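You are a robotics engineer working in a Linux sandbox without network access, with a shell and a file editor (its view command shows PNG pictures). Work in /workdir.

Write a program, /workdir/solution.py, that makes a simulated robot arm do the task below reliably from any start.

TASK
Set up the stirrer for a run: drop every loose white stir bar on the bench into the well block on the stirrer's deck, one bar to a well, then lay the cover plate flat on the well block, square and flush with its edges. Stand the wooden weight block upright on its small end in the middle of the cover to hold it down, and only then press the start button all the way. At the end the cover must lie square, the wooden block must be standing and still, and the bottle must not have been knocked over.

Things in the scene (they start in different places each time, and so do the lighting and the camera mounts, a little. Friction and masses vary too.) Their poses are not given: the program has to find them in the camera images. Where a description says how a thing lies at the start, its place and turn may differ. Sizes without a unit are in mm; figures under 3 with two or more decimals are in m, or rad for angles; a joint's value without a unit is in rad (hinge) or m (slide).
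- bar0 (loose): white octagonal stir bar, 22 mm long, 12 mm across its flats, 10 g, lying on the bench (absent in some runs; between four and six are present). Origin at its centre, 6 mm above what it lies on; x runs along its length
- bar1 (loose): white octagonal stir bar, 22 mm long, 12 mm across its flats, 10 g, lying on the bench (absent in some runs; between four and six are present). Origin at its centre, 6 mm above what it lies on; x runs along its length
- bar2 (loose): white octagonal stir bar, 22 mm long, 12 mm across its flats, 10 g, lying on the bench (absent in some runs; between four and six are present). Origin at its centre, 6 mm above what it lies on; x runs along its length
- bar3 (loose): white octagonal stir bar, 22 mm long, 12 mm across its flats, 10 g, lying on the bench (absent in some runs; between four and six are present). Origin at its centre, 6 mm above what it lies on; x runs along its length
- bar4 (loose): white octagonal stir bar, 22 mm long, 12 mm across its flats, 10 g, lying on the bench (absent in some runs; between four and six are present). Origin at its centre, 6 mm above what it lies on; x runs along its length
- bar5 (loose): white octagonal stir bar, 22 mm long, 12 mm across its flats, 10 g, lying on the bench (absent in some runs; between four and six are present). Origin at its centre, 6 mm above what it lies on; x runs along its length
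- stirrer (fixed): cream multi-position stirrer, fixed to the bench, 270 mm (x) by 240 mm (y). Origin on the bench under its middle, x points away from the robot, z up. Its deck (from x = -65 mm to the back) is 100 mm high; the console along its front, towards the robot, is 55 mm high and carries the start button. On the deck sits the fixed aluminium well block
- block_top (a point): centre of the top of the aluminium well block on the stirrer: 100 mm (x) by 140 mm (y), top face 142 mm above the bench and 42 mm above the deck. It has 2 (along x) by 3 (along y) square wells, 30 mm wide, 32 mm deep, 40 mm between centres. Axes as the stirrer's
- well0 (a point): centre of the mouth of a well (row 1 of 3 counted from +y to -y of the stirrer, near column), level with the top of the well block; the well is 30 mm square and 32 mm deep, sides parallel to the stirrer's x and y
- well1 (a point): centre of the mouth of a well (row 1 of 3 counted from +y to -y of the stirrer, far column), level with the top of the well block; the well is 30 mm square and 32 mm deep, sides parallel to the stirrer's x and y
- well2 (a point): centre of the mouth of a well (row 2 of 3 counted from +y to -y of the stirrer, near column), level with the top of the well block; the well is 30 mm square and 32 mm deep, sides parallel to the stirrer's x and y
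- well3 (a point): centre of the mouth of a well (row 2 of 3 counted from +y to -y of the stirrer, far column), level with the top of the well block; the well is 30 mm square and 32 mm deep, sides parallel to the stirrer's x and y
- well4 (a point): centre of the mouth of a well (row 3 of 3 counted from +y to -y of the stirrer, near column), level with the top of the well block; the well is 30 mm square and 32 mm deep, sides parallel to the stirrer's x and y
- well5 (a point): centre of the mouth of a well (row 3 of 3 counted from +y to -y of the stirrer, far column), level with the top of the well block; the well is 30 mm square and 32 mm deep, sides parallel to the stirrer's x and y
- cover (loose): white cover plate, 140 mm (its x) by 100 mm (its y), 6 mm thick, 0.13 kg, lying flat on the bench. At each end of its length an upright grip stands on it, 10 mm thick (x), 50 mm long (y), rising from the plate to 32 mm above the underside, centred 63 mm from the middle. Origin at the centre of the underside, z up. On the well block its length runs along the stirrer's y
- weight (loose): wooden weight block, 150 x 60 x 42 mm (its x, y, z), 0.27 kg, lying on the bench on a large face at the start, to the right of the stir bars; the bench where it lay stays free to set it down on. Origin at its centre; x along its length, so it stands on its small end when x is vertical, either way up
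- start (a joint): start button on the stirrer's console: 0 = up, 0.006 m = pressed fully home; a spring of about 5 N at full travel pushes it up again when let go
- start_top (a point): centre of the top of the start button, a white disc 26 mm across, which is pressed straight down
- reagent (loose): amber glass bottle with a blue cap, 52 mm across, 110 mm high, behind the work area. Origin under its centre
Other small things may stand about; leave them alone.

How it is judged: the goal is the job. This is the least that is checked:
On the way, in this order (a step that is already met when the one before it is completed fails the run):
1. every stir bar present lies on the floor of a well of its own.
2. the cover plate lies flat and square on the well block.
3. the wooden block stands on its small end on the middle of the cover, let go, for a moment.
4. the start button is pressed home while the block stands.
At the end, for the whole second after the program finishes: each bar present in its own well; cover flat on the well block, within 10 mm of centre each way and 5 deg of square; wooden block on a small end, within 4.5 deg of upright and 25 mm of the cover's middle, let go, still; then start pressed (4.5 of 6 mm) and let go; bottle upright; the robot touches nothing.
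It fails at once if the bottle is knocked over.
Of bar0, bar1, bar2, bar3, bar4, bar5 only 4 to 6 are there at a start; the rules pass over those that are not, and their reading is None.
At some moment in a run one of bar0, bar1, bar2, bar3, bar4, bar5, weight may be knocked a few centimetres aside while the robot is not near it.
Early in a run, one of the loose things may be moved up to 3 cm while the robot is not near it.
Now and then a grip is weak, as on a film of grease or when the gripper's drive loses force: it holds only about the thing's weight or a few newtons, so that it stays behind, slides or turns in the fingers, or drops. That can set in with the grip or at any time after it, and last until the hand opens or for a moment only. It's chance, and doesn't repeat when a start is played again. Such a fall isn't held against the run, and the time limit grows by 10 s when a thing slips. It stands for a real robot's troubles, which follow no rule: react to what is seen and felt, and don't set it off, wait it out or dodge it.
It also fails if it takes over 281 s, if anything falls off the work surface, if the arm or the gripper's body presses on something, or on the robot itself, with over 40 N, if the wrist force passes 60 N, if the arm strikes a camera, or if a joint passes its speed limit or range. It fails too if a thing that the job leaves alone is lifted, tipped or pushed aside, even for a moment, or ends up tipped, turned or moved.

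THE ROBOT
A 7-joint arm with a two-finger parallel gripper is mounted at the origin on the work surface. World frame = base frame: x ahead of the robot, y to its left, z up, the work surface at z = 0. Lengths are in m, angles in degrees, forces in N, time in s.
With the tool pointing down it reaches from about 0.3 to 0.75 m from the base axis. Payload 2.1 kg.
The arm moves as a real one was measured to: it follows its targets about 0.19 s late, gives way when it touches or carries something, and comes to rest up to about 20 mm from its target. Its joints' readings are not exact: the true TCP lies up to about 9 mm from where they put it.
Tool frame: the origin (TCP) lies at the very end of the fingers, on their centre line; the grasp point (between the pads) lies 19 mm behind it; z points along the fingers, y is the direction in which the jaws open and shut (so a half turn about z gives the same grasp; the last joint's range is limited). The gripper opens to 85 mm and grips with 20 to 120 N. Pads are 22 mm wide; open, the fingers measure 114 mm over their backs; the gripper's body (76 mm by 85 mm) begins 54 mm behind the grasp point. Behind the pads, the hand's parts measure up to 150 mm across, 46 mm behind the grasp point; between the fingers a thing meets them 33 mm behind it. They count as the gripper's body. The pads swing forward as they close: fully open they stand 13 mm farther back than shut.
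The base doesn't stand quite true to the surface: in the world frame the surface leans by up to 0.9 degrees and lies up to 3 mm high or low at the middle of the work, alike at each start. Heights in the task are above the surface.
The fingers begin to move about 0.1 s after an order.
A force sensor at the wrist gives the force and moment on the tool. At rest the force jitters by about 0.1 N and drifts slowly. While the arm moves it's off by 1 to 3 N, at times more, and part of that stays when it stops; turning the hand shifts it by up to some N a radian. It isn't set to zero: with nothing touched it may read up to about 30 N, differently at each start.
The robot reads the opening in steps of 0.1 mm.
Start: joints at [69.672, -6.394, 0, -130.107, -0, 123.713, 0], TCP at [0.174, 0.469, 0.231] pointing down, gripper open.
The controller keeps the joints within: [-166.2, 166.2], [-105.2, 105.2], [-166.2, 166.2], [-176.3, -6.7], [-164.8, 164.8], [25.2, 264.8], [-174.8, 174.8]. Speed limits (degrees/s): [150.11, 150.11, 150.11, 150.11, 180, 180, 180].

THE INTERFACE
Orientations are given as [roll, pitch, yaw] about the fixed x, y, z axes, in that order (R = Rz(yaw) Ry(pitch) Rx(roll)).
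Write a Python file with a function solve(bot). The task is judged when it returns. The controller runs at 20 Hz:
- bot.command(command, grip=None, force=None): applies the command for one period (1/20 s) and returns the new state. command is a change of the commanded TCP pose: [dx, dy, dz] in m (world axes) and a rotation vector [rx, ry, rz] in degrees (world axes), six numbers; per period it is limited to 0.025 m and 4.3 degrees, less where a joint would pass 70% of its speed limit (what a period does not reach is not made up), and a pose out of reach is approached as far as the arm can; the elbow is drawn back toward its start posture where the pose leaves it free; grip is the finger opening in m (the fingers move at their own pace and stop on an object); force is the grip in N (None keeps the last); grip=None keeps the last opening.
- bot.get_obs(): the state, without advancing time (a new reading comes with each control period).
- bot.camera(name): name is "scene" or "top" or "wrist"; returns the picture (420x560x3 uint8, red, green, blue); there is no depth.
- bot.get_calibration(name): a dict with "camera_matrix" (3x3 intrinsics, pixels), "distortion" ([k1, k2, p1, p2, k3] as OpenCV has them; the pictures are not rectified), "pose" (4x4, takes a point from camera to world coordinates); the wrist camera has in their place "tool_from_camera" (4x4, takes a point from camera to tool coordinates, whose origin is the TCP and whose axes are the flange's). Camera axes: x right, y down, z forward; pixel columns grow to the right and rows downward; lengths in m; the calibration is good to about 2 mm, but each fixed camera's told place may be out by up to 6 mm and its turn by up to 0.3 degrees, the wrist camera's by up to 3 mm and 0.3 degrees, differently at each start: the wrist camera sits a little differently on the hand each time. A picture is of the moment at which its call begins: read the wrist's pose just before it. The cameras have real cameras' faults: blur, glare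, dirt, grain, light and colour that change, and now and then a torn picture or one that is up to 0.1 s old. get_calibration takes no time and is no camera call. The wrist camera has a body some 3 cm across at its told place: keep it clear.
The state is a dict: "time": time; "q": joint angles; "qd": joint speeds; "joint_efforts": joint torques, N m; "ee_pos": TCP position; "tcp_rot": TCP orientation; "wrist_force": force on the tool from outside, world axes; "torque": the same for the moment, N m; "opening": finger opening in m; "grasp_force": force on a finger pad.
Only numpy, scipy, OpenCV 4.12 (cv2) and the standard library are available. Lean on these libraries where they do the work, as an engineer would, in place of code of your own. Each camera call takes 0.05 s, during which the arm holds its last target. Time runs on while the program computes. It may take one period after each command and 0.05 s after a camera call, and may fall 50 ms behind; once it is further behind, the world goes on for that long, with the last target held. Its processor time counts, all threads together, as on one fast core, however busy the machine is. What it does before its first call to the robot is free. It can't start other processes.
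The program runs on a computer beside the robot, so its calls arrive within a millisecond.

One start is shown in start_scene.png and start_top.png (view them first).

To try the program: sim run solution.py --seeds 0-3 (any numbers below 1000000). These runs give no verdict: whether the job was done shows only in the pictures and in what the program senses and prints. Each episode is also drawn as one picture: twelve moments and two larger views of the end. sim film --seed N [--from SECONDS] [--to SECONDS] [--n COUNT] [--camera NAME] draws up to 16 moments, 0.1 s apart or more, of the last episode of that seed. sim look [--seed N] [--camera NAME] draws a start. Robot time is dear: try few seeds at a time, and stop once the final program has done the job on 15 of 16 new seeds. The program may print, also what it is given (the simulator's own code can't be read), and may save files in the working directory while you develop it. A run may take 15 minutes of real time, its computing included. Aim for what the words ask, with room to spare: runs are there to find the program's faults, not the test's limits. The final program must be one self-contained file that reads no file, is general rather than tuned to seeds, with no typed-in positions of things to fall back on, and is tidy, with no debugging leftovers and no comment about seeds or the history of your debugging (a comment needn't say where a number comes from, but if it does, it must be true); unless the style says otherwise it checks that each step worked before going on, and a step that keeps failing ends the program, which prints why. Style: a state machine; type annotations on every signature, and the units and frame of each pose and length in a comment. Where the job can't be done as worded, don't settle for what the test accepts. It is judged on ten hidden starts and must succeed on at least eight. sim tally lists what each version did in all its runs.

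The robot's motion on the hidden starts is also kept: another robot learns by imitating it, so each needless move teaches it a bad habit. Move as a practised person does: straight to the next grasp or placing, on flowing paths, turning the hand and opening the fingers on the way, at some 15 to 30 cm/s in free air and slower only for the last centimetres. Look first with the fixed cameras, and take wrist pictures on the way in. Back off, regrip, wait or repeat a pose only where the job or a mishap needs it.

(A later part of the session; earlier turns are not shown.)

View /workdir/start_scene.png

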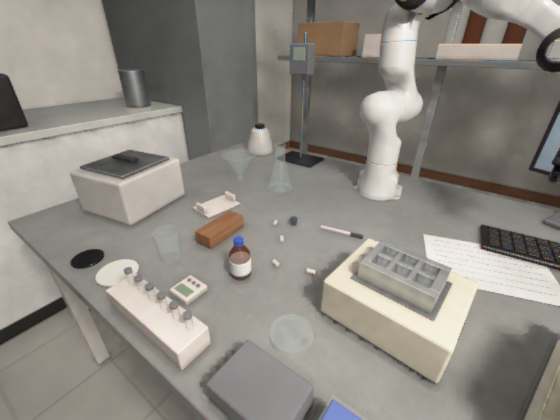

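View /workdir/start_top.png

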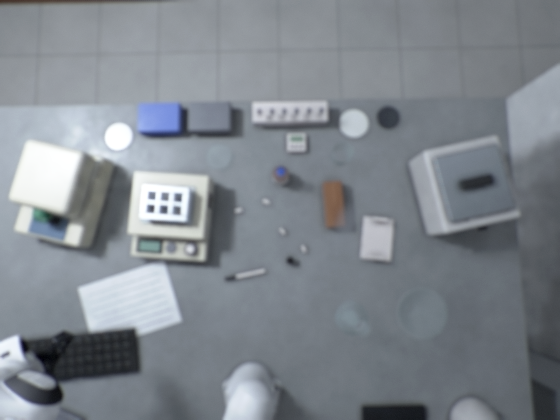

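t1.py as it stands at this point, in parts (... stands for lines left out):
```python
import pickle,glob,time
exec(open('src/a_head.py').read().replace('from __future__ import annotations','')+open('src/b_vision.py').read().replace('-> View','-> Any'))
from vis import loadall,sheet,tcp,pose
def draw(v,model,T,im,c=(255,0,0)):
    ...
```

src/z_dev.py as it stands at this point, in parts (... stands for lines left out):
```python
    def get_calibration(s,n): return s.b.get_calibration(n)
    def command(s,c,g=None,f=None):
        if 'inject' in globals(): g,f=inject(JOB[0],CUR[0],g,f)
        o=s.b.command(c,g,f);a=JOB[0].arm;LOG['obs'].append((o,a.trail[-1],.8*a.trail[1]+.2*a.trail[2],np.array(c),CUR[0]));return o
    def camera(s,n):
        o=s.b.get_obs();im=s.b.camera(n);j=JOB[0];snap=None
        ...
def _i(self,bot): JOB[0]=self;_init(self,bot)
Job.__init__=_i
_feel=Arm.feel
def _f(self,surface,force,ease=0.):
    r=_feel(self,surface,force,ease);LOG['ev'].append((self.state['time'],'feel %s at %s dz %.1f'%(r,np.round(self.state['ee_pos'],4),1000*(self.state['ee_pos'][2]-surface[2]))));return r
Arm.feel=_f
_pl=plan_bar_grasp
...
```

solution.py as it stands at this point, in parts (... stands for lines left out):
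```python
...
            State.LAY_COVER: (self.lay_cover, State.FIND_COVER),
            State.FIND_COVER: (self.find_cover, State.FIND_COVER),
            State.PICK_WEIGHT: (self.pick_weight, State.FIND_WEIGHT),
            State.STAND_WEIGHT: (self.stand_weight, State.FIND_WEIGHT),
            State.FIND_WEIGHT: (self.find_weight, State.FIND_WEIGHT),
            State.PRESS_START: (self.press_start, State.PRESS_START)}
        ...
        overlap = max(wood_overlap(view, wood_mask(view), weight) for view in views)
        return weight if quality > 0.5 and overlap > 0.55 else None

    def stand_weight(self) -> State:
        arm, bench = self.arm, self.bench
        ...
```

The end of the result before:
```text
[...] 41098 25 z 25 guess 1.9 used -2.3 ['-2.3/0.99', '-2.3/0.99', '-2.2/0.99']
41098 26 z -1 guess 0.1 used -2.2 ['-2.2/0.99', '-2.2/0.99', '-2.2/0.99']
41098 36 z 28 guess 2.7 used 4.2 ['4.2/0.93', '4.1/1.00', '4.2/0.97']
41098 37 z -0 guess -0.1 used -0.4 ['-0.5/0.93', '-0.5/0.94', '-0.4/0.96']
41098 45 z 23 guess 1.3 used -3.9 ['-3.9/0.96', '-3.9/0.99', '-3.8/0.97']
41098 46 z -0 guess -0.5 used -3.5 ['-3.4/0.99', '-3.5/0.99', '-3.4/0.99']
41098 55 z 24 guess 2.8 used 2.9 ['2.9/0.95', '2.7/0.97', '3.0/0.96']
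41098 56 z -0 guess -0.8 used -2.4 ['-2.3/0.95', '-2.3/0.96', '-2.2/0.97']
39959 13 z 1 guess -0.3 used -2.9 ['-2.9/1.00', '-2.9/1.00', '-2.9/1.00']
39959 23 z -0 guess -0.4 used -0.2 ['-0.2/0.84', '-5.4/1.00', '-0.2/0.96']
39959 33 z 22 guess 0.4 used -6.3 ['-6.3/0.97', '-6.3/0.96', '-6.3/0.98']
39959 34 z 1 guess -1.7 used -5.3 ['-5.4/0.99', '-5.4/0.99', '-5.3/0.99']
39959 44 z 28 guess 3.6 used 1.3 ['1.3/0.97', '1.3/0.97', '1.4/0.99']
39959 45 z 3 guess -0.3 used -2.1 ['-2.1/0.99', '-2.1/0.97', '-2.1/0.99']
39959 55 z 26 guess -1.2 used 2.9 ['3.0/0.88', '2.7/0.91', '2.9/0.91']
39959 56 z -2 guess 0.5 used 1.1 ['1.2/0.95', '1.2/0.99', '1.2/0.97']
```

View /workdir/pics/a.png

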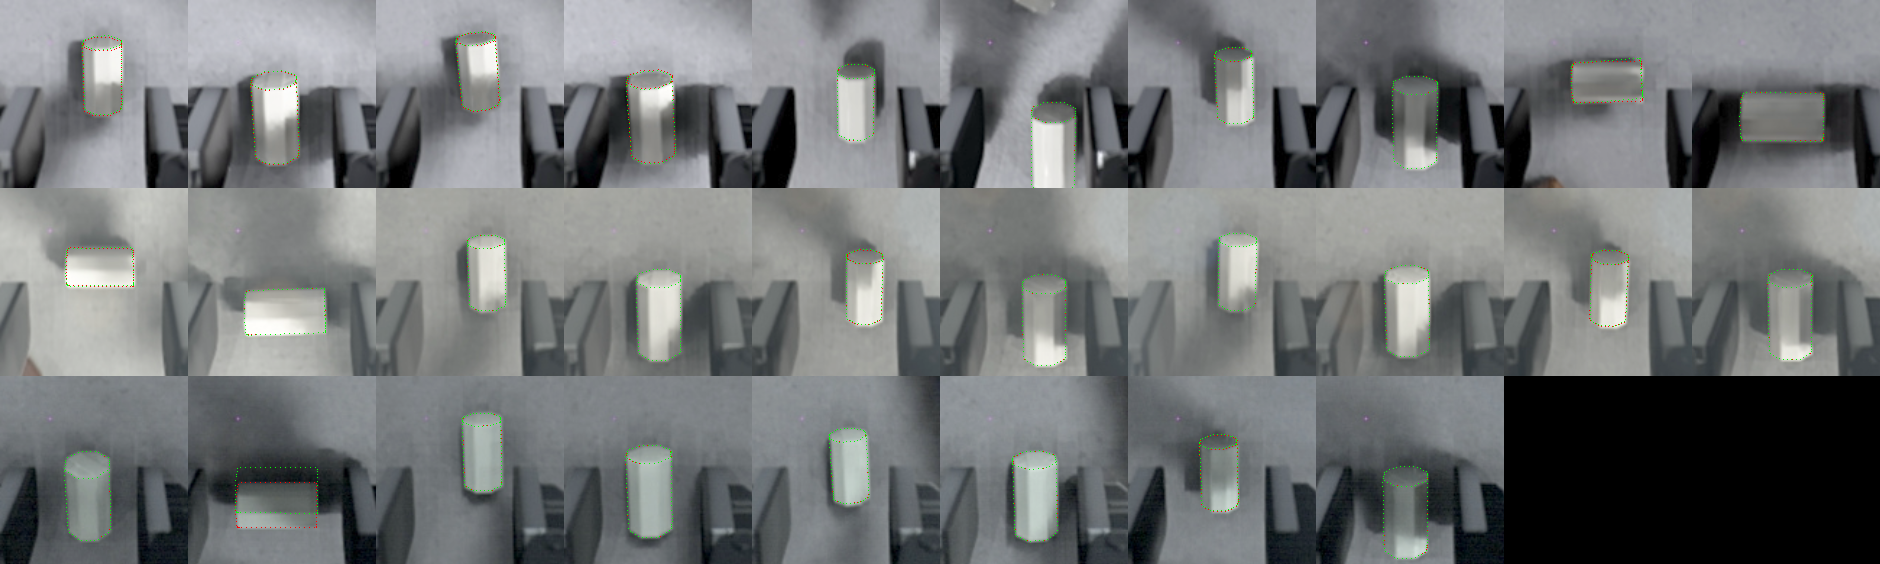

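```bash
cd /workdir; python3 - <<'E'
from ed import *
sub('a_head.py','BUTTON = np.array([-0.132, -0.0755, -0.071])','BUTTON = np.array([-0.1315, -0.0755, -0.066])')
sub('b_vision.py','''        """The silhouette and the visible rims of the ends, from the eye (m, the prism's frame)."""
        left, right = self._facing(eye)
        rims = self.rows[left & right & (np.abs(self.rows[:, 3]) < 0.5), :7]
        return np.vstack([self.outline(eye), rims])''','''        """The silhouette, once more without polarity, and the ends' rims, from the eye (m)."""
        left, right = self._facing(eye)
        rims = left & right & (np.abs(self.rows[:, 3]) < 0.5)
        return np.vstack([self.outline(eye), self.rows[(left != right) | rims, :7]])''','BAR_LENGTH, 0.0014)','BAR_LENGTH, 0.0018)')
E
sh build.sh; cat > w4.py <<'E'
from rv import *
ims=[]
for k in (42401,39959):
    L=load(k);H=None
    for i,(n,o,im,c,s) in enumerate(L['pics']):
        if n=='wrist' and c=='stand_weight':
            H=s['held'] if H is None else H
            v=View(im,L['cal'][n],s['mount']).without(finger_parts(o['opening'])+[corners(((-0.038, -0.043, -0.11), (0.038, 0.043, -0.098)))],3);im=im.copy()
            for ch,m in(('wood',WEIGHT.outline),('wood',WEIGHT.outline_and_ends),('light',lambda e:WEIGHT.outline_and_ends(e)[WEIGHT.outline_and_ends(e)[:,6]==0])):
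              for se in ((.002,0,.002,0,1,0),(.012,0,.012,0,10,0)):
                T,q=fit([v],ch,m,H,se,(0.002, 0.002, 0.002, 0.3, 1.0, 0.3));print(k,i,ch,m.__name__,se[0],np.round(twist(T,H)*[1e3,1e3,1e3,57,57,57],1),round(q,2))
            for u in v.project(apply(H,WEIGHT.outline_and_ends(relative(H,v.camera[:3,3]))[:,:3])): cv2.circle(im,np.int32(u),1,(0,255,0),-1)
            ims.append(im)
L=load(39959);ims+=[overlay(L,i) for i in(86,87,88,89)]
sheet([cv2.resize(i,None,fx=.85,fy=.85) for i in ims],4)
E
python3 w4.py
```

View /workdir/pics/a.png

```text
42401 81 wood outline 0.002 [-0.9  0.8 -0.8 -0.   0.2  0. ] 0.9
42401 81 wood outline 0.012 [-1.   0.8 -0.9 -0.   0.4  0. ] 0.9
42401 81 wood outline_and_ends 0.002 [-1.   0.8 -0.9 -0.1  0.6 -0. ] 0.92
42401 81 wood outline_and_ends 0.012 [-1.   0.8 -0.9 -0.1  0.5  0. ] 0.91
42401 81 light <lambda> 0.002 [-1.3  0.3  2.7 -0.1  0.4 -0. ] 0.96
42401 81 light <lambda> 0.012 [ 5.9 -0.2 -6.   0.  11.  -0.2] 1.0
42401 82 wood outline 0.002 [-1.   1.1  0.4  0.  -0.3 -0. ] 0.74
42401 82 wood outline 0.012 [ 3.8  1.  -8.2  0.   9.5  0. ] 0.84
42401 82 wood outline_and_ends 0.002 [-1.1  0.9 -0.2  0.1  0.1 -0.2] 0.88
42401 82 wood outline_and_ends 0.012 [ 3.7  0.9 -8.8  0.   9.9  0. ] 0.88
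42401 82 light <lambda> 0.002 [-0.9  1.  -1.4  0.   0.2 -0.1] 0.99
42401 82 light <lambda> 0.012 [ 3.9  0.9 -9.4 -0.  10.1  0.2] 0.97
39959 84 wood outline 0.002 [ 1.9  0.4  0.4  0.  -0.4 -0. ] 0.59
39959 84 wood outline 0.012 [ 5.   0.4 -5.   0.   6.  -0.1] 0.97
39959 84 wood outline_and_ends 0.002 [ 1.6  0.5  1.   0.  -0.9 -0. ] 0.69
39959 84 wood outline_and_ends 0.012 [ 4.9  0.3 -5.5  0.   6.6 -0.2] 0.97
39959 84 light <lambda> 0.002 [ 1.9  0.5 -1.4 -0.1 -0.4  0.1] 0.95
39959 84 light <lambda> 0.012 [ 4.9  0.3 -7.4  0.   6.5 -0.1] 1.0
39959 85 wood outline 0.002 [ 1.1  0.8 -0.2 -0.  -0.9 -0. ] 0.57
39959 85 wood outline 0.012 [ 5.3  0.7 -6.6  0.   6.4 -0.1] 0.95
39959 85 wood outline_and_ends 0.002 [ 1.9  0.5 -0.4  0.1 -0.8 -0.1] 0.65
39959 85 wood outline_and_ends 0.012 [ 5.2  0.7 -6.8  0.   6.6 -0.2] 0.95
39959 85 light <lambda> 0.002 [ 2.   0.3 -1.  -0.1 -0.4  0.1] 1.0
39959 85 light <lambda> 0.012 [ 5.1  0.2 -6.5  0.   6.6 -0.1] 0.99
```

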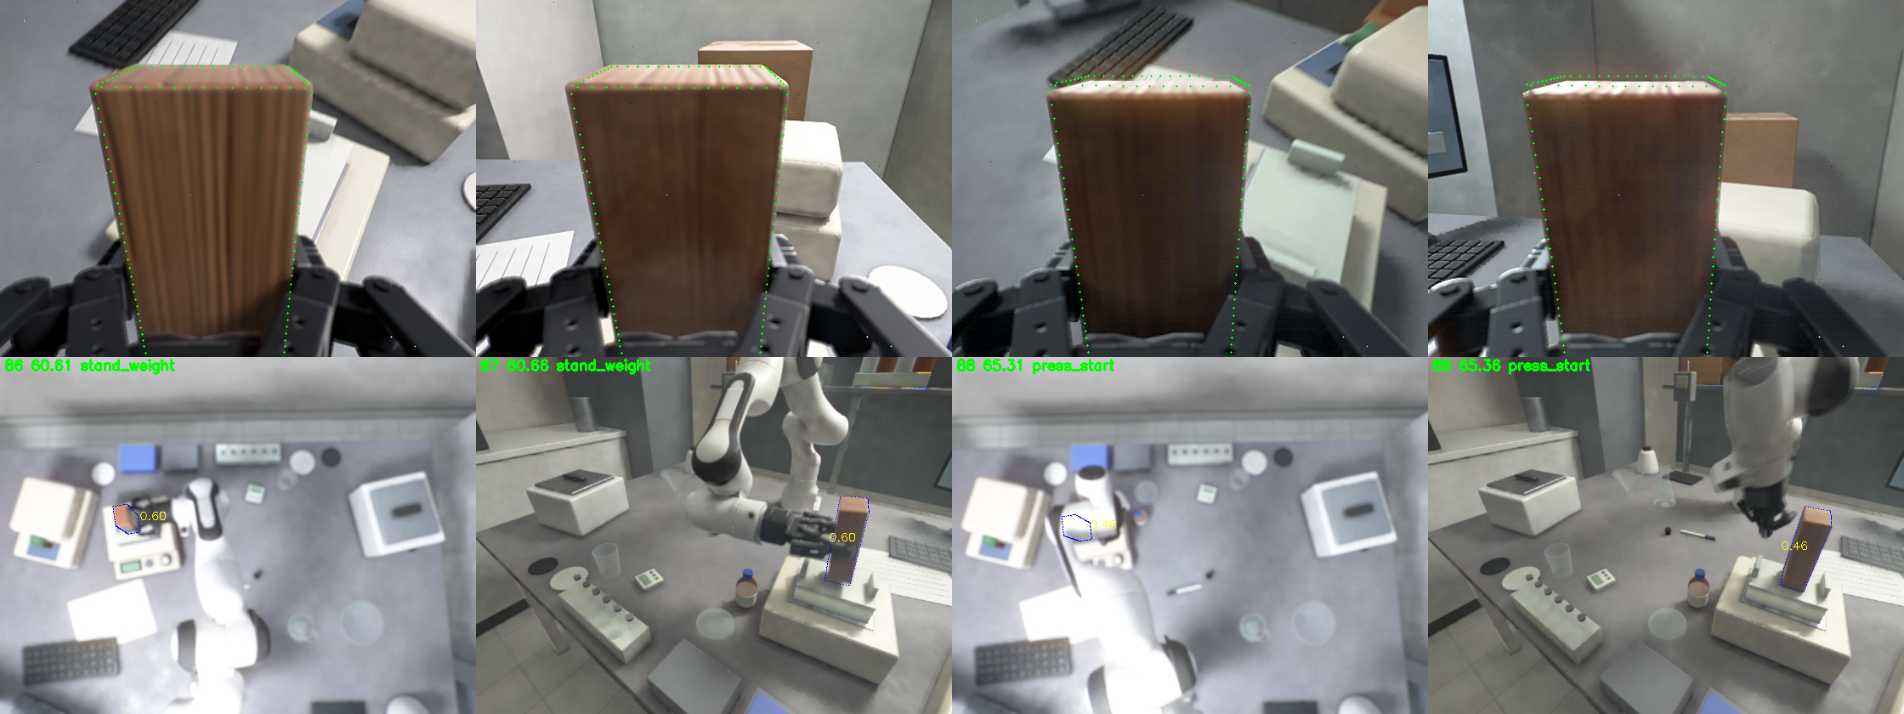

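```bash
cd /workdir; python3 - <<'E'
from ed import *
sub('a_head.py','''def apply(''','''def above(pose: Pose, height: float) -> Pose:
    """A pose a height (m) higher: back along the fingers, or straight up if they lie flat."""
    upright = -tool_frame(pose)[2, 2]
    return backed(pose, height / upright) if upright > 0.8 else raised(pose, height)


def apply(''')
# ---- arm
cut('c_arm.py','    def solids(self)','    def planned(','''    def hand_solids(self) -> list[Array]:
        """Corners (m, world) of convex shapes that enclose the hand."""
        wrist = corners(((-0.05, -0.05, -TCP), (0.05, 0.05, -0.09)))
        return [apply(self.tool, part) for part in finger_parts(self.opening) + [wrist]]

    def solids(self) -> list[Array]:
        """Corners (m, world) of convex shapes that roughly enclose the arm and the hand."""
        spine = np.vstack([np.zeros(3), joint_frames(self.state["q"])[[0, 2, 3, 4, 6], :3, 3]])
        ball = 0.09 * np.vstack([np.eye(3), -np.eye(3), corners(((-0.58,) * 3, (0.58,) * 3))])
        return [np.vstack([a + ball, b + ball]) for a, b in itertools.pairwise(spine)] + self.hand_solids()

''')
cut('c_arm.py','    def step(self)','    def run(self','''    def _lead(self) -> Array:
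        """How far (m, rad, world) to command beyond the plan for the hand to follow it."""
        before, now, after = (tool_frame(self.planned(self.clock + k * PERIOD)) for k in (-1, 0, 1))
        velocity = twist(after, before) / (2 * PERIOD)
        acceleration = (twist(after, now) - twist(now, before)) / PERIOD ** 2
        jacobian, at_flange = (kinematics(self.state["q"], beyond)[1] for beyond in (TCP, FLANGE))
        # The hand runs late, so it is compared with the plan of a few periods ago.
        error = twist(tool_frame((self.trail[0] + self.trail[1]) / 2), self.tool)
        slowness = (twist(tool_frame(self.trail[2]), tool_frame(self.trail[0])) / (2 * PERIOD)
                    - jacobian @ np.radians(self.state["qd"]))

        urge = np.linalg.pinv(jacobian) @ (0.3 * velocity + 0.7 * error)
        stiffness = JOINT_SPRINGS + at_flange.T @ FLANGE_SPRINGS @ at_flange
        breakaway = jacobian @ np.linalg.solve(stiffness, FRICTION * np.tanh(urge / 0.002))
        self.push += 0.6 * (breakaway + 0.3 * error + 0.05 * slowness + 0.008 * acceleration - self.push)
        pace = norm((self.trail[-1] - self.trail[0]) * np.repeat([1, 0.0035], 3)) / (5 * PERIOD)  # m/s
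        limit = np.repeat([0.004, 0.015], 3)
        self.trim += 1.6 * PERIOD * np.clip(error, -limit, limit) / (1 + (pace / 0.06) ** 2)
        self.trim = np.clip(self.trim, -6 * limit, 6 * limit)
        return self.trim + self.push

    def _watch(self) -> None:
        """Raise a mishap for a lost load, a grip that gives at the pick-up, or a bump."""
        if self.load:
            name, way = self.load.name, self.state["ee_pos"] - self.load.origin
            if self.opening < self.load.width - 0.005:
                self.load = None
                self.brake()
                raise Mishap(f"{name} slipped out of the fingers")
            if self.state["grasp_force"] < 0.35 * self.grip_force and norm(way) < 0.05:
                self.brake()
                raise Mishap(f"the grip on {name} gave way")
        excess = np.linalg.norm(self.forces[-3:] - np.median(self.forces, 0), axis=1)
        if excess.min() > self.bump_force:
            self.stop()
            self.forces = self.forces[-1:] * len(self.forces)
            raise Mishap("the hand ran into something")

    def step(self) -> None:
        """Send one period of the plan."""
        self.clock += PERIOD
        self.strokes = [stroke for stroke in self.strokes
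                        if stroke.start + stroke.duration > self.clock - PERIOD]
        self.trail = self.trail[1:] + [self.planned(self.clock)]
        lead = self._lead()
        target = nudged(tool_frame(self.trail[-1]), np.r_[lead[:3], np.degrees(lead[3:])])
        change = twist(target, self.commanded)
        change[3:] = np.degrees(change[3:])
        change /= max(1.0, norm(change[:3]) / 0.022, norm(change[3:]) / 4.0)
        self.commanded = nudged(self.commanded, change)
        self.state = self.bot.command(change, self.grip, self.grip_force)
        self.forces = self.forces[1:] + [self.state["wrist_force"]]
        self._watch()

''')
cut('c_arm.py','    def feel(self','    def close(','''    def feel(self, surface: Pose, force: float, ease: float = 0.0, within: float = 0.016) -> bool:
        """Creep down until the wrist is pushed up by a force (N), then ease off by a height (m).

        The touch is expected at the pose `surface`, or up to `within` (m) above it.
        """
        self.move(raised(surface, -0.014), max(CREEP, within / 2), 0.17)
        trims = [self.trim.copy()] * 5
        while self.remaining > 0:
            self.step()
            trims = trims[1:] + [self.trim.copy()]
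            lift = self.forces[-1][2] - np.median(self.forces[-14:-4], 0)[2]
            if lift > force and self.state["ee_pos"][2] < surface[2] + within:
                self.trim, self.push = trims[0], np.zeros(6)
                self.stop()
                self.goal[2] += ease
                self.step()
                return True
        return False

''')
sub('c_arm.py','''        self.load: tuple[str, float] | None = None  # what is held, and its width (m)
''','''        self.bump_force = BUMP_FORCE
        self.load: Load | None = None
''','''class Arm:''','''@dataclass
class Load:
    """What the fingers hold."""
    name: str
    width: float  # m
    origin: Array  # m, world: the TCP when it was gripped


class Arm:''','self.load = name, width','self.load = Load(name, width, self.state["ee_pos"])','if abs(self.opening - width) > 0.004:','if not -0.004 < self.opening - width < 0.003:',
'''        self.goal = here + 0.15 * velocity
''','''        self.goal = here + 0.15 * velocity
''')
sub('z_dev.py','.8*a.trail[1]+.2*a.trail[2]','.5*a.trail[1]+.5*a.trail[2]','def _f(self,surface,force,ease=0.):','def _f(self,surface,*a,**k):','_feel(self,surface,force,ease)','_feel(self,surface,*a,**k)')
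# ---- world
cut('d_world.py','    def past_arm','    def wrist(','')
sub('d_world.py','''        """Views from the top and scene cameras, each the median of a number of shots."""
        return [View(np.sort([self.arm.picture(name) for _ in range(shots)], 0)[shots // 2],
                     self.calibration[name], place.copy()) for name, place in self.places.items()]
''','''        """Views from the top and scene cameras, each the median of a number of shots."""
        return [View(np.sort([self.arm.picture(name) for _ in range(shots)], 0)[shots // 2],
                     self.calibration[name], place.copy()) for name, place in self.places.items()]

    def past_arm(self, shots: int = 1) -> list[View]:
        """The fixed views with the arm masked."""
        return [view.without(self.arm.solids()) for view in self.fixed(shots)]
''','''        self.false_bars: list[Array] = []  # places where a close look found nothing''','''        self.false_bars: list[Array] = []  # places where a close look found no bar''',
'(balls[:, 2] > near[2] - 0.02)]','(balls[:, 2] > near[2] - 0.003)]',
'''    def solids(self) -> dict''','''    def level_to(self, height: float) -> None:
        """Take a newly felt height of the bench (m, world) for it and the bars on it."""
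        for bar in self.bars:
            if self.on_bench(bar):
                bar.place[2, 3] = height + BAR_WIDTH / 2
        self.height = height

    def on_bench(self, bar: Bar) -> bool:
        return bool(bar.place[2, 3] < self.height + 0.02)

    def solids(self) -> dict''')
cut('d_world.py','    def spot_bars','    def refresh','''    def spot_bars(self, views: list[View], unsure: bool = False) -> None:
        """Note the bars in the top view, and those in the scene view where the top one is blind.

        When `unsure`, all that the scene view shows are noted too.
        """
        (found, top), (more, _) = (self.bars_in(view, SEARCH_AREA, least)
                                   for view, least in zip(views, (0.03, 0.05)))
        glare = cv2.blur(top.image.min(2), (15, 15))
        for bar in more:
            blind = unsure or sample(glare, top.project(bar[None, None, :3, 3]))[0, 0] > 225
            if blind and all(norm(bar[:3, 3] - other[:3, 3]) > 0.022 for other in found):
                found.append(bar)
        found = [bar for bar in found if all(norm(bar[:3, 3] - place) > 0.02 for place in self.false_bars)]
        self.merge_bars(found, top.doubt, top, -1.0)

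''')
sub('d_world.py','''            self.cover = cover
        self.spot_bars(views)
''','''            self.cover = cover
''','''        """Follow the loose things on the bench with the fixed cameras."""''','''        """Follow the weight block and the cover on the bench with the fixed cameras."""''',
'''        self.merge_bars(found, view.doubt, others, time)
''','''        if target and target.checked >= 0 and all(norm((place - target.place)[:3, 3]) > 0.02 for place in found):
            place, quality = fit_bar(view, target.place, 0.006 + view.doubt)
            found += [place] * (quality > 0.85)
        self.merge_bars(found, view.doubt, others, time)

    def bars_on_stirrer(self, view: View) -> list[Frame]:
        """Frames (to world) of bars lying on the console, the deck or the well block in a wrist view."""
        found = []
        for box, taller in ((CONSOLE, [DECK]), (DECK, [WELL_BLOCK]), (WELL_BLOCK, [])):
            outline = apply(self.block, corners(box))
            area = np.c_[outline.min(0), outline.max(0)][:2].ravel()
            free = view.without([apply(self.block, corners(other)) for other in taller]) if taller else view
            for place in find_bars(view, free, area, outline[:, 2].max(), 0.0, alone=False):
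                place, quality = fit_bar(view, place, 0.003)
                local = relative(self.block, place[:3, 3])
                if quality > 0.85 and over(box, local) and norm((local - BUTTON)[:2]) > 0.02:
                    found.append((quality, place))
        return [place for _, place in sorted(found, key=lambda match: -match[0])]

    def well_contents(self, view: View) -> Array:
        """For each well, the contrast on its floor in a wrist view from above; a bar gives much."""
        grid = np.array(list(itertools.product(np.linspace(-0.0125, 0.0125, 14), repeat=2)))
        eye, contrasts = relative(self.block, view.camera[:3, 3]), []
        for well in WELLS:
            floor = well + np.c_[grid, np.full(len(grid), -WELL_DEPTH)]
            mouth = floor + (eye - floor) * WELL_DEPTH / (eye[2] + WELL_DEPTH)
            points = apply(self.block, floor[np.abs(mouth - well).max(1) < WELL_HALF - 0.002])
            points = points[view.shows(points)]
            shades = sample(view.light, view.project(points)[None]) if len(points) > 20 else np.zeros(1)
            contrasts.append(np.ptp(np.percentile(shades, (15, 90))))
        return np.array(contrasts)
''','''    pitch: float
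    roll: float
''','''    pitch: float
    roll: float
    shift: float  # m, of the pads along their width
''','''the hand's angles (deg), the yaw counted''','''the hand's angles (deg), with the yaw counted''','''(-slide, 0, -BAR_WIDTH / 2 - tips[:, 2].min()))''','''(self.shift - slide, 0, -BAR_WIDTH / 2 - tips[:, 2].min()))''',
'''BAR_GRASPS = [BarGrasp(turn, pitch, roll) for turn in (0, 90, 180, 270)
              for pitch in (0, -12, 12, -20, 20, -27, 27) for roll in (0, -8, 8)]''','''BAR_GRASPS = [BarGrasp(turn, pitch, roll, shift) for turn in (0, 90, 180, 270)
              for pitch in (0, -12, 12, -20, 20, -27, 27)
              for roll, shift in ((0, 0.0), (-8, 0.0), (8, 0.0), (0, -0.007), (0, 0.007))]''',
'0.4 * abs(grasp.roll)\n','0.4 * abs(grasp.roll) + 800 * abs(grasp.shift)\n','and reachable(pose):\n            best','and reachable(pose) and reachable(above(pose, 0.16)):\n            best')
cut('d_world.py','def cover_grasp','def weight_grasps','''def cover_grasp(cover: Frame) -> Frame:
    """Tool to cover, for taking the cover (to world) by the grip nearer the middle of the bench."""
    def effort(grasp: Frame) -> float:
        pose = pose_of(cover @ grasp)
        return abs(pose[0] - np.mean(SEARCH_AREA[:2])) + 0.002 * abs(pose[3] + 45) + 0.02 * pose[1]

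    grasps = [frame((x, 0, PLATE[1][2] + 0.004), yaw, 0, 180) for x in (-GRIP_X, GRIP_X) for yaw in (-90, 90)]
    for grasp in sorted(grasps, key=effort):
        if reachable(pose_of(cover @ grasp)):
            return grasp
    raise Mishap("the cover lies out of reach")


''')
sub('d_world.py','''def weight_grasps(weight: Frame) -> Iterator[tuple[Frame, float]]:
    """Tool-to-weight frames that take the weight (to world), best first, each with its width (m).''','''def weight_grasp(weight: Frame) -> tuple[Frame, float]:
    """Tool to weight, for taking the weight (to world), and its width (m) between the jaws.''','''            if reachable(pose_of(weight @ tool)):
                yield tool, 2 * float(np.abs(axes[:3, 1]) @ WEIGHT_HALF)
''','''            if reachable(pose_of(weight @ tool)):
                return tool, 2 * float(np.abs(axes[:3, 1]) @ WEIGHT_HALF)
    raise Mishap("the weight block lies out of reach")
''')
sub('a_head.py','Callable, Iterator, Sequence','Callable, Sequence')
sub('b_vision.py','support: float, least: float) -> list[Frame]:','support: float, least: float,\n              alone: bool = True) -> list[Frame]:',
'''    search and `support` is the height the bars lie on (m, world).''','''    search and `support` is the height the bars lie on (m, world). With `alone`, patches that are
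    part of something larger are passed over.''','''                and stands_alone(plan, valid, (int(columns[k]), int(rows[k])), means[i, j, :3].mean(), cell)):''','''                and (not alone or stands_alone(plan, valid, (int(columns[k]), int(rows[k])),
                                               means[i, j, :3].mean(), cell))):''')
cut('e_job.py','    # ---- shared movements',None,'''    # ---- shared movements
    @property
    def time(self) -> float:
        return float(self.arm.state["time"])

    def aloft(self, pose: Pose, extra: float = 0.0) -> Pose:
        """Where to come down on a pose from: at cruising height plus an extra (m), unless already close."""
        gap = self.arm.goal[2] - pose[2]
        near = above(pose, max(gap, 0.055)) - self.arm.goal
        if norm(near[:2]) < 0.03 and norm(near[3:]) < 25:
            return above(pose, max(gap, 0.055))
        return above(pose, max(self.bench.block[2, 3] + CRUISE + extra - pose[2], 0.025))

    def cross(self, goal: Pose, speed: float = FAST) -> None:
        """Plan to rise to a pose's height and, rounding the corner, to go over to it."""
        rise, blend = goal[2] - self.arm.goal[2], np.inf
        if rise > 0.01:
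            blend = min(0.55 * self.arm.move(above(self.arm.goal, rise), blend=0.15), 0.7)
        self.arm.move(goal, speed, blend)

    def skirt_bottle(self) -> None:
        """Bow the crossing just planned so that a heavy load passes beside the bottle, not over it."""
        along = self.arm.strokes[-1].change[:2]
        if norm(along) > 0.2:
            inward = np.array([along[1], -along[0]]) / norm(along)
            inward *= -np.sign(inward @ self.arm.goal[:2])
            gap = (self.arm.goal[:2] - self.bench.bottle[:2]) @ inward
            if -0.05 < gap < 0.09:
                self.arm.bow(np.r_[inward * min(0.10 - gap, 0.09), 0])

    def descend(self, pose: Callable[[], Pose], look: Callable[[], object], slow_from: float,
                stop_at: float = 0.0, tight: bool = False) -> None:
        """Come down on a pose, steering by two looks; the two heights are in m above the pose."""
        arm = self.arm
        arm.move(above(pose(), min(slow_from, arm.goal[2] - pose()[2])), 0.17 if tight else 0.25,
                 0.25 if tight else BLEND)
        arm.run(0.6)
        look()
        arm.correct(above(pose(), arm.goal[2] - pose()[2]))
        duration = arm.move(raised(pose(), stop_at), SLOW, 0.3)
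        arm.run(max(duration - 0.4, 0.17))
        look()
        arm.correct(raised(pose(), stop_at))

    def look_from(self, point: Vector, height: float) -> View:
        """Bring the wrist camera over a point (m, world), the TCP at a height (m, world), and look."""
        yaw = float(np.clip(self.arm.goal[3], -60, 60))
        tcp = np.r_[point[:2], height] + apply(frame((0, 0, 0), yaw), (0.05, 0, 0))
        tcp[:2] *= np.clip(norm(tcp[:2]), 0.38, 0.72) / norm(tcp[:2])
        self.cross(np.r_[tcp, yaw, 0, 0])
        self.arm.run()
        self.arm.wait(0.15)
        return self.eyes.wrist()

    def stand_back(self) -> list[View]:
        """Draw the arm back towards its base, out of the fixed cameras' way, and look with them."""
        bearing = float(np.clip(np.degrees(np.arctan2(self.arm.goal[1], self.arm.goal[0])), -15, 15))
        self.cross(np.r_[apply(frame((0, 0, 0), bearing), (0.33, 0, max(self.arm.goal[2], 0.33))), 0, 0, 0])
        self.arm.run()
        return self.eyes.fixed(shots=3)

    def follow_stirrer(self, view: View) -> bool:
        """Move the block frame to where a wrist view shows it, as far as the view can be trusted."""
        block = self.bench.track_stirrer(view, 0.008 + view.doubt)
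        if block is not None:
            self.bench.block = eased(self.bench.block, block, view.doubt / 0.007)
        return block is not None

    def grip(self, name: str, width: float, force: float) -> None:
        """Close on a thing of a width (m) with a force (N), and remember where."""
        self.taken = self.arm.goal
        self.arm.close(name, width, force)

    def let_go(self, opening: float) -> bool:
        """Set what is still held back where it lay, open the fingers (m) and draw them clear.

        Returns whether the hand is then close above that place.
        """
        arm = self.arm
        if arm.load:
            arm.load = None
            if norm((arm.goal - self.taken)[:2]) > 0.04:
                self.cross(above(self.taken, max(arm.goal[2] - self.taken[2], 0.0)), 0.2)
                arm.move(raised(self.taken, 0.06), 0.2, 0.2)
                arm.run(0.17)
                arm.feel(self.taken, 4.0, within=0.08)
            else:
                arm.move(raised(self.taken, 0.002), 0.12, 0.2)
                arm.run()
        arm.release(opening)
        if slant(tool_frame(arm.goal)[:3, 2]) > 45:
            arm.move(backed(arm.goal, 0.075), 0.18)
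        elif arm.goal[2] < self.taken[2] + 0.05:
            arm.move(above(arm.goal, self.taken[2] + 0.06 - arm.goal[2]), blend=np.inf)
        arm.run()
        return norm(arm.goal[:2] - above(self.taken, arm.goal[2] - self.taken[2])[:2]) < 0.03

    # ---- the stir bars
    def enter(self) -> State:
        """Swing in over the stirrer, aligning all cameras with the arm on the way."""
        arm, bench = self.arm, self.bench
        arm.move(np.r_[apply(bench.block, (-0.02, -0.04, 0.10)), heading(bench.block), 0, 0])
        images = []
        for left in (1.3, 0.85):
            arm.run(left)
            images.append(arm.picture("wrist"))
        arm.run(0.4)
        for _ in range(3):
            view = self.eyes.wrist()
            tool = self.eyes.tool_in(view)
            self.eyes.align_wrist(images + [view.image])
            block = bench.track_stirrer(view.placed(tool @ self.eyes.mount), 0.025)
            if block is not None:
                change = block[:3, 3] - bench.block[:3, 3]
                bench.shift(change)
                bench.block = frame(block[:3, 3], heading(block))
                for place in self.eyes.places.values():
                    place[:3, 3] += change
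                return State.PICK_BAR
            arm.wait(0.3)
        raise Mishap("the wrist camera does not find the well block")

    def approach_bar(self, bar: Bar) -> tuple[BarGrasp, float] | None:
        """Head for a bar until the wrist camera sees it: the grasp and its clearance (m), or None."""
        arm, bench = self.arm, self.bench
        bench.clutter = np.zeros((0, 3))
        grasp, _ = plan_bar_grasp(bench, bar, self.eyes.mount, None)
        arm.grip = grasp.opening
        self.cross(self.aloft(grasp.pose(bar.place)))
        arm.run(1.1)
        for _ in range(10):
            arm.wait(0.2)
            view = self.eyes.wrist()
            bench.scan(view, self.time, bar)
            if bar not in bench.bars:
                return None
            if bar.checked == self.time:
                arm.step()
                bench.note_surroundings(view, bar)
                grasp, clearance = plan_bar_grasp(bench, bar, self.eyes.mount, grasp)
                arm.grip = grasp.opening
                goal = self.aloft(grasp.pose(bar.place))
                if goal[2] > arm.goal[2] + 0.01:
                    self.cross(goal)
                else:
                    arm.correct(goal)
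                return grasp, clearance
        view = self.look_from(bar.place[:3, 3], bench.block[2, 3] + 0.06)
        bench.scan(view, self.time, bar)
        if bar.checked != self.time and bar in bench.bars:
            bench.bars.remove(bar)
            bench.false_bars.append(bar.place[:3, 3])
            return None
        return plan_bar_grasp(bench, bar, self.eyes.mount, None)

    def pick_bar(self) -> State:
        """Take the nearest bar, with the fingertips just clear of what it lies on."""
        arm, bench = self.arm, self.bench
        if len(bench.filled) == BARS_MOST:
            return State.PICK_COVER
        if not bench.bars:
            return State.FIND_BAR if self.missing or len(bench.filled) < BARS_LEAST else State.PICK_COVER
        bar = min(bench.bars, key=lambda bar: 0.2 * bar.misses + norm(bar.place[:2, 3] - arm.goal[:2]))
        plan = self.approach_bar(bar)
        if plan is None:
            return State.PICK_BAR
        grasp, clearance = plan
        if clearance < -0.002:
            bar.misses = 1
            raise Mishap("there is no room for the hand beside a stir bar")

        def look() -> None:
            view = self.eyes.wrist()
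            place, quality = fit_bar(view, bar.place, 0.009 + view.doubt / 2)
            if quality > 0.7:
                bar.place = eased(bar.place, place, view.doubt / 0.015)

        arm.grip = grasp.opening
        if norm((self.aloft(grasp.pose(bar.place)) - arm.goal)[:2]) > 0.01:
            self.cross(self.aloft(grasp.pose(bar.place)))
        self.descend(lambda: grasp.pose(bar.place), look, 0.035, 0.005, tight=clearance < 0.011)
        ease = 0.0015  # m
        if not arm.feel(grasp.pose(bar.place), 2.0, ease):
            raise Mishap("the fingers found no surface under the stir bar")
        rise = arm.goal[2] - ease - grasp.pose(bar.place)[2]  # m: how much higher the surface is
        if rise > 0.007:
            raise Mishap("a finger came down on something")
        bar.place[2, 3] += rise
        if bench.on_bench(bar):
            bench.level_to(bar.place[2, 3] - BAR_WIDTH / 2)

        view = self.eyes.wrist()
        place, quality = fit_bar(view, bar.place, 0.009)
        centre = relative(self.eyes.tool_in(view), (place if quality > 0.6 else bar.place)[:3, 3])
        self.held = frame((centre[0], 0, centre[2] + 0.001), grasp.turn, 0, 180)
        self.grip("a stir bar", grasp.width, 20.0)
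        bench.bars.remove(bar)
        self.missing += 1
        return State.DROP_BAR

    def drop_bar(self) -> State:
        """Let the bar go just above the next free well, once it is seen to be over the mouth."""
        arm, bench = self.arm, self.bench
        well = min(set(range(len(WELLS))) - bench.filled)
        by_ends = abs(self.held[0, 0]) < 0.5

        def pose(turn: float) -> Pose:
            angles = np.r_[heading(bench.block) + turn, self.taken[4:]]
            centre = apply(bench.block, WELLS[well] + (0, 0, BAR_WIDTH / 2 + 0.004))
            return np.r_[centre - apply(tool_frame(np.r_[0, 0, 0, angles]), self.held[:3, 3]), angles]

        turns = sorted((0, -90, 90), key=lambda turn: 2 * abs(turn) + abs(turn - self.taken[3]))
        turn = next((turn for turn in turns if reachable(pose(turn))), 0)
        allowed = np.array([0.004, 0.004, 0.007])  # m, block frame
        allowed[int((turn != 0) != by_ends)] = 0.0018
        self.cross(raised(pose(turn), CRUISE - 0.005))
        arm.move(raised(pose(turn), 0.003), 0.1, 0.4)
        arm.run(0.1)
        for attempt in range(12):
            view = self.eyes.wrist()
            seen = self.follow_stirrer(view)
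            if not by_ends:
                held, quality = fit([view.placed(self.eyes.mount)], "light", BAR.outline_and_ends, self.held,
                                    (0.008, 0, 0, 0, 0, 0), (0.002, 0, 0, 0, 0, 0))
                if quality > 0.85:
                    self.held = held
            centre = apply(self.eyes.tool_in(view), self.held[:3, 3])
            miss = relative(bench.block, centre) - WELLS[well] - (0, 0, BAR_WIDTH / 2)
            if seen and view.doubt < 0.0027 and (np.abs(miss) < allowed + 0.00015 * attempt).all():
                break
            arm.correct(pose(turn))
            arm.wait(0.3 if attempt == 0 else 0.2)
        else:
            raise Mishap("the stir bar can't be brought over its well")

        arm.release(arm.opening + 0.017)
        views = self.eyes.past_arm()
        bench.filled.add(well)
        self.missing -= 1
        self.mishaps = 0
        bench.refresh(views)
        bench.spot_bars(views, unsure=len(bench.filled) + len(bench.bars) < BARS_LEAST)
        return State.PICK_BAR

    def find_bar(self) -> State:
        """Look for a bar that slipped, or for more bars when too few have been found."""
        arm, bench = self.arm, self.bench
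        lost_at, known = arm.tool[:3, 3], list(bench.bars)
        by_stirrer = over(DECK, relative(bench.block, lost_at), 0.05) and lost_at[2] > bench.height + 0.08
        close = self.let_go(BAR_GRASPS[0].opening + 0.01)
        if known and not self.missing:
            return State.PICK_BAR

        def on_bench(view: View) -> bool:
            bench.scan(view, self.time, None)
            return any(bar not in known for bar in bench.bars)

        def on_stirrer(view: View) -> bool:
            self.follow_stirrer(view)
            contents = bench.well_contents(view)
            contents[list(bench.filled)] = 0
            if contents.max() > 0.3:
                bench.filled.add(int(contents.argmax()))
                return True
            bench.bars += [Bar(place, view.doubt, self.time) for place in bench.bars_on_stirrer(view)[:1]]
            return on_bench(view)

        def from_afar() -> bool:
            bench.false_bars.clear()
            bench.spot_bars([view.without(arm.solids()) for view in self.stand_back()], unsure=True)
            return any(bar not in known for bar in bench.bars)

        height = bench.block[2, 3] + 0.07  # m, world
        searches = [lambda: on_bench(self.look_from(lost_at, height)),
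                    lambda: on_stirrer(self.look_from(bench.block[:3, 3], height)),
                    lambda: on_stirrer(self.look_from(apply(bench.block, (-0.06, -0.11, 0)), height)),
                    from_afar,
                    lambda: on_bench(self.look_from(bench.bottle + (0.03, 0, 0), height)),
                    lambda: on_bench(self.look_from(bench.weight[:3, 3] + (0, 0.06, 0), height))]
        if by_stirrer:
            searches.insert(2, searches.pop(0))
        if close:
            searches.insert(0, lambda: on_bench(self.eyes.wrist()))
        if any(search() for search in searches):
            self.missing = max(self.missing - 1, 0)
        elif not bench.bars:
            raise Mishap(f"a stir bar can't be found; {len(bench.filled)} are in their wells")
        return State.PICK_BAR

    # ---- the cover
    def track_cover(self, view: View, search: float) -> bool:
        """Move the cover's frame to where a wrist view shows it, within a distance (m)."""
        cover, quality = fit([view], "light", cover_edges, self.bench.cover, level(search, 400 * search),
                             (0.006, 0.006, 0.004, 0.3, 0.3, 2.0))
        if quality > 0.65:
            self.bench.cover = cover
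        return quality > 0.65

    def cover_is_seated(self, shift: float, turn: float) -> bool:
        """Whether the cover is flat on the well block to within a shift (m) and a turn (deg)."""
        cover = np.linalg.inv(self.bench.block) @ self.bench.cover
        return bool(np.abs(cover[:2, 3]).max() < shift and abs(cover[2, 3]) < 0.007
                    and abs(wrap(heading(cover) - 90, 180)) < turn and slant(cover[:3, 2]) < 3)

    def pick_cover(self) -> State:
        """Take the cover by a grip; a bar that shows up on the way is fetched first."""
        arm, bench = self.arm, self.bench
        grasp = cover_grasp(bench.cover)

        def pose() -> Pose:
            return pose_of(bench.cover @ grasp)

        arm.grip = 0.032
        self.cross(self.aloft(pose(), max(bench.cover[2, 3] - 0.10, 0.0)))
        while arm.remaining > 1.5 and len(bench.filled) < BARS_MOST:
            arm.wait(0.8)
            bench.scan(self.eyes.wrist(), self.time, None)
            if any(bar.checked == self.time for bar in bench.bars):
                return State.PICK_BAR
        arm.run(BLEND - 0.15)
        if not self.track_cover(self.eyes.wrist(), 0.03):
            arm.run()
            if not self.track_cover(self.eyes.wrist(), 0.03):
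                raise Mishap("the cover is not where it was seen")
        arm.correct(above(pose(), arm.goal[2] - pose()[2]))
        self.descend(pose, lambda: self.track_cover(self.eyes.wrist(), 0.012), 0.045)
        arm.run()
        self.grip("the cover", 0.010, 60.0)
        self.held = np.linalg.inv(arm.tool) @ bench.cover
        return State.LAY_COVER

    def lay_cover(self) -> State:
        """Lay the cover on the well block, steering by the stirrer's edges, and check how it lies."""
        arm, bench = self.arm, self.bench
        seat = frame((0, 0, 0), -90 * np.sign(self.held[1, 0]))  # cover to block frame

        def pose() -> Pose:
            return pose_of(bench.block @ seat @ np.linalg.inv(self.held))

        def check_hold(view: View) -> None:
            held, quality = fit([view.placed(self.eyes.mount)], "light", cover_edges, self.held,
                                (0.008, 0.003, 0.008, 0, 0, 0), (0.003, 0.003, 0.003, 1.0, 1.0, 2.0))
            if quality < 0.55:
                raise Mishap("the cover has shifted in the fingers")
            self.held = held

        self.cross(raised(pose(), 0.03), 0.26)
        self.skirt_bottle()
        arm.run(1.3)
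        check_hold(self.eyes.wrist())
        arm.correct(raised(pose(), 0.03))
        arm.move(raised(pose(), 0.010), 0.1, 0.4)
        arm.run(0.1)
        for attempt in range(10):
            view = self.eyes.wrist()
            cover = self.eyes.tool_in(view) @ self.held
            seen = self.follow_stirrer(view.without([apply(cover, corners(box)) for box in [PLATE] + GRIPS], 6))
            miss = twist(bench.block @ seat, cover)
            arm.correct(raised(pose(), 0.006))
            if seen and view.doubt < 0.003 and norm(miss[:2]) < 0.0025 + 0.0003 * attempt:
                break
            arm.wait(0.25)
        else:
            raise Mishap("the cover can't be brought over the well block")
        if not arm.feel(pose(), 2.0, -0.0005):
            raise Mishap("the cover did not meet the well block")
        if arm.goal[2] > pose()[2] + 0.008:
            raise Mishap("the cover came down on something on the well block")
        bench.cover = arm.tool @ self.held
        arm.release(0.028)
        view = self.eyes.wrist()
        self.follow_stirrer(bench.masked(view, ["cover"]))
        if not self.track_cover(view, 0.006) or not self.cover_is_seated(0.004, 2.0):
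            raise Mishap("the cover does not lie flush on the well block")
        self.mishaps = 0
        return State.PICK_WEIGHT

    def locate_cover(self, views: list[View]) -> bool:
        """Find the cover in views, level or leaning, on the bench or on the well block."""
        bench = self.bench
        best, best_quality = bench.cover, 0.0
        for height in (bench.height, bench.block[2, 3]):
            flat, quality = find_cover(views, height)
            leaning = flat
            for search in ((0, 0, 0.03, 20, 20, 0), level(0.015, 8)) * 2:
                leaning, leaning_quality = fit(views, "light", cover_edges, leaning, search, (0.01,) * 3 + (5,) * 3)
            for cover, quality in ((flat, quality), (leaning, leaning_quality - 0.08)):
                if quality > best_quality:
                    best, best_quality = cover, quality
        if best_quality > 0.7:
            bench.cover = best
        return best_quality > 0.7

    def find_cover(self) -> State:
        """Look for the cover after it slipped or was laid askew."""
        arm, bench = self.arm, self.bench
        lost_at = apply(arm.tool, self.held[:3, 3])
        if self.let_go(0.032) and self.track_cover(self.eyes.wrist(), 0.02):
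            return State.PICK_COVER
        view = self.look_from(lost_at, max(bench.block[2, 3], lost_at[2]) + 0.10)
        if not self.locate_cover([view]):
            if not self.locate_cover(self.stand_back()):
                raise Mishap("the cover can't be found")
            view = self.look_from(bench.cover[:3, 3], bench.block[2, 3] + 0.10)
            self.locate_cover([view])
        self.follow_stirrer(bench.masked(view, ["cover"]))
        return State.PICK_WEIGHT if self.cover_is_seated(0.004, 2.0) else State.PICK_COVER

    # ---- the weight block
    def pick_weight(self) -> State:
        """Take the weight block."""
        arm, bench = self.arm, self.bench
        grasp, width = weight_grasp(bench.weight)

        def pose() -> Pose:
            return pose_of(bench.weight @ grasp)

        def track(search: float) -> bool:
            weight, quality = fit([self.eyes.wrist()], "wood", WEIGHT.outline_and_ends, bench.weight,
                                  level(search, 500 * search), (0.006, 0.006, 0.004, 0.3, 0.3, 2.0))
            if quality > 0.65:
                bench.weight = weight
            return quality > 0.65

        top = apply(bench.weight, WEIGHT.corners)[:, 2].max()  # m, world
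        self.cross(self.aloft(pose(), max(0.018, top - bench.block[2, 3])))
        arm.run(longest=0.4)
        arm.grip = width + 0.017
        arm.run(BLEND)
        if not track(0.045):
            arm.run()
            if not track(0.045):
                raise Mishap("the weight block is not where it was seen")
        arm.correct(above(pose(), arm.goal[2] - pose()[2]))
        self.descend(pose, lambda: track(0.012), 0.05)
        arm.run()
        track(0.006)
        self.held = np.linalg.inv(grasp)
        self.held[[0, 2], 3] = relative(arm.tool, bench.weight[:3, 3])[[0, 2]]
        self.grip("the weight block", width, 80.0)
        return State.STAND_WEIGHT

    def check_weight_hold(self) -> None:
        """Check with the wrist camera that the weight's nearer end is still where it was gripped."""
        def near_end(eye: Array) -> Array:
            edges = WEIGHT.outline_and_ends(eye)
            return edges[edges[:, 0] * np.sign(eye[0]) > WEIGHT_HALF[0] - 0.035]

        held, quality = fit([self.eyes.wrist().placed(self.eyes.mount)], "wood", near_end, self.held,
                            (0.02, 0, 0.02, 0, 0, 0), (0.003, 0.002, 0.003, 0, 0, 0))
        if quality > 0 and (quality < 0.4 or norm((held - self.held)[:3, 3]) > 0.012):
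            raise Mishap("the weight block has shifted in the fingers")

    def upright_weight(self, guess: Frame, search: float) -> Frame | None:
        """The upright weight's frame (to world) in the fixed views, within a distance (m) of a guess."""
        views = [view.without(self.arm.hand_solids(), 1) for view in self.eyes.fixed()]
        weight, quality = fit(views, "wood", WEIGHT.outline, guess, level(search, 0),
                              (0.005, 0.005, 0.004, 1.0, 1.0, 2.0))
        overlap = max(wood_overlap(view, wood_mask(view), weight) for view in views)
        return weight if quality > 0.5 and overlap > 0.55 else None

    def stand_weight(self) -> State:
        """Turn the weight block upright on the way and set it down on the middle of the cover."""
        arm, bench = self.arm, self.bench
        # The end that points away from the camera, or else away from the hand, goes down.
        pitch = 90 * np.sign(self.held[0, 0] + self.held[2, 0])
        wanted_yaw = -90 if abs(self.held[0, 0]) > 0.7 else 0
        centre = apply(bench.block, (0, 0, PLATE[1][2] + WEIGHT_HALF[0]))
        stances = [frame(centre, heading(bench.block) + yaw, pitch) for yaw in range(0, 360, 90)]
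        stance, pose = min(((stance, pose_of(stance @ np.linalg.inv(self.held))) for stance in stances),
                           key=lambda option: abs(option[1][3] - wanted_yaw) + abs(option[1][5]))

        self.cross(raised(pose, 0.048), 0.25)
        self.skirt_bottle()
        arm.run(1.3)
        self.check_weight_hold()
        arm.move(raised(pose, 0.016), 0.1, 0.35)
        arm.run(0.05)
        for _ in range(3):
            expected = arm.tool @ self.held
            weight = self.upright_weight(expected, 0.015)
            if weight is not None:
                break
            arm.wait(0.15)
        else:
            raise Mishap("the weight block is not to be seen over the cover")
        if slant(weight[:3, 0]) > 7:
            raise Mishap("the weight block hangs askew in the fingers")
        pose[:2] += (expected - weight)[:2, 3]
        arm.correct(raised(pose, 0.005))
        if not arm.feel(pose, 2.8, -0.001, 0.02):
            raise Mishap("the weight block did not meet the cover")
        arm.wait(0.1)
        bench.weight = stance
        arm.release(arm.opening + 0.022)
        arm.move(backed(arm.goal, 0.075), 0.2)
        return State.PRESS_START

    def weight_stands(self) -> bool:
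        """Whether the fixed cameras show the weight upright on the middle of the cover."""
        for _ in range(3):
            weight = self.upright_weight(self.bench.weight, 0.015)
            if (weight is not None and slant(weight[:3, 0]) < 4.0
                    and norm(relative(self.bench.block, weight[:3, 3])[:2]) < 0.015):
                return True
        return False

    def find_weight(self) -> State:
        """Look for the weight block after it slipped or fell, and see that the cover still lies right."""
        arm, bench = self.arm, self.bench
        if self.let_go(0.08):
            weight, quality = fit([self.eyes.wrist()], "wood", WEIGHT.outline_and_ends, bench.weight,
                                  level(0.03, 15), level(0.006, 3))
            if quality > 0.75:
                bench.weight = weight
                return State.PICK_WEIGHT
        views = self.stand_back()
        top = bench.block[2, 3]
        weight = find_weight(*views, (bench.height, top + DECK[1][2], top + PLATE[1][2]), any_face=True)
        if weight is None:
            raise Mishap("the weight block can't be found")
        bench.weight = weight
        local = relative(bench.block, weight[:3, 3])
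        if local[2] > 0:
            stands = slant(weight[:3, 0]) < 4 and norm(local[:2]) < 0.012
            return State.PRESS_START if stands else State.PICK_WEIGHT
        cover, quality = fit(views, "light", cover_edges, bench.cover, level(0.02, 10), level(0.005, 3))
        bench.cover, self.held = cover, np.linalg.inv(arm.tool) @ cover
        return State.PICK_WEIGHT if quality > 0.55 and self.cover_is_seated(0.006, 3.5) else State.FIND_COVER

    # ---- the start button
    def press_start(self) -> State:
        """With the weight block seen to stand, press the button against its stop and draw back."""
        arm, bench = self.arm, self.bench

        def pose() -> Pose:
            return np.r_[apply(bench.block, BUTTON), heading(bench.block), 0, 0]

        def look() -> None:
            self.follow_stirrer(bench.masked(self.eyes.wrist(), ["cover", "weight"]))

        arm.move(raised(pose(), np.clip(arm.goal[2] - pose()[2] - 0.06, 0.05, 0.25)), blend=0.3)
        arm.run(1.4)
        arm.grip, arm.grip_force = 0.0, 20.0
        self.descend(pose, look, 0.04, 0.007)
        arm.run(0.1)
        if not self.weight_stands():
            arm.move(raised(pose(), 0.1))
            raise Mishap("the weight block does not stand on the cover")

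        arm.move(raised(pose(), -0.04), 0.025, np.inf)
        arm.bump_force, trim = 2.5 * BUMP_FORCE, arm.trim.copy()
        rest, touched, push = np.median(arm.forces[-5:], 0)[2], pose()[2], 0.0  # N; m, world; N
        while push < 8.5 and arm.remaining > 0:
            arm.step()
            push = arm.forces[-1][2] - rest
            if push < 0.9:
                touched = arm.state["ee_pos"][2]
        arm.brake()
        arm.wait(0.1)
        travel = touched - arm.state["ee_pos"][2]
        arm.trim = trim
        arm.move(raised(pose(), 0.05), 0.2, np.inf)
        arm.run()
        arm.bump_force = BUMP_FORCE
        if push < 8.5 or travel < 0.8 * BUTTON_TRAVEL:
            raise Mishap(f"the button went down {travel * 1000:.1f} mm under {push:.1f} N")
        if not self.weight_stands():
            raise Mishap("the weight block no longer stands")
        return State.DONE


def solve(bot: Any) -> None:
    try:
        Job(bot).run()
        print("Done: the bars are in their wells, the cover and the weight block are on, start is pressed.")
    except StepFailed as failure:
        print(f"Stopped: {failure}")
''')
sub('e_job.py','(self.press_start, State.PRESS_START)','(self.press_start, State.FIND_WEIGHT)','MOST_TRIES = 5','MOST_TRIES = 6')
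E
sh build.sh; sim run dev.py --seeds 0-3 | grep -v drawn
```

```text
seed 0: ran (127.37 s, 0.97 s of it while the program computed)
  peaks (forces smoothed over 0.04 s; joint_speed as a share of its limit): {'wrist_N': 13.0, 'joint_speed': 0.55}
  printed:
    60.9 s, STAND_WEIGHT: the weight block has shifted in the fingers
    73.8 s, STAND_WEIGHT: the weight block has shifted in the fingers
    86.8 s, STAND_WEIGHT: the weight block has shifted in the fingers
    99.8 s, STAND_WEIGHT: the weight block has shifted in the fingers
    112.8 s, STAND_WEIGHT: the weight block has shifted in the fingers
    125.8 s, STAND_WEIGHT: the weight block has shifted in the fingers
    Stopped: STAND_WEIGHT keeps failing: the weight block has shifted in the fingers
    key 41726 filled 6
seed 1: ran (78.63 s, 0.78 s of it while the program computed)
  peaks (forces smoothed over 0.04 s; joint_speed as a share of its limit): {'wrist_N': 16.65, 'joint_speed': 0.61}
  printed:
    48.3 s, LAY_COVER: the cover came down on something on the well block
    Done: the bars are in their wells, the cover and the weight block are on, start is pressed.
    key 39959 filled 5
seed 2: ran (75.96 s, 0.86 s of it while the program computed)
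  peaks (forces smoothed over 0.04 s; joint_speed as a share of its limit): {'wrist_N': 23.73, 'joint_speed': 0.4}
  printed:
    27.9 s, DROP_BAR: the grip on a stir bar gave way
    56.5 s, PICK_WEIGHT: the hand ran into something
    57.1 s, FIND_WEIGHT: the hand ran into something
    Done: the bars are in their wells, the cover and the weight block are on, start is pressed.
    key 41098 filled 5
seed 3: ran (70.05 s, 2.9 s of it while the program computed)
  peaks (forces smoothed over 0.04 s; joint_speed as a share of its limit): {'wrist_N': 11.96, 'joint_speed': 0.5}
  printed:
    19.4 s, DROP_BAR: the grip on a stir bar gave way
    52.1 s, LAY_COVER: the cover does not lie flush on the well block
    56.4 s, FIND_COVER: the cover can't be found
    59.4 s, FIND_COVER: the cover can't be found
    62.3 s, FIND_COVER: the cover can't be found
    65.2 s, FIND_COVER: the cover can't be found
    68.3 s, FIND_COVER: the cover can't be found
    Stopped: FIND_COVER keeps failing: the cover can't be found
    key 42401 filled 5
4 run
```

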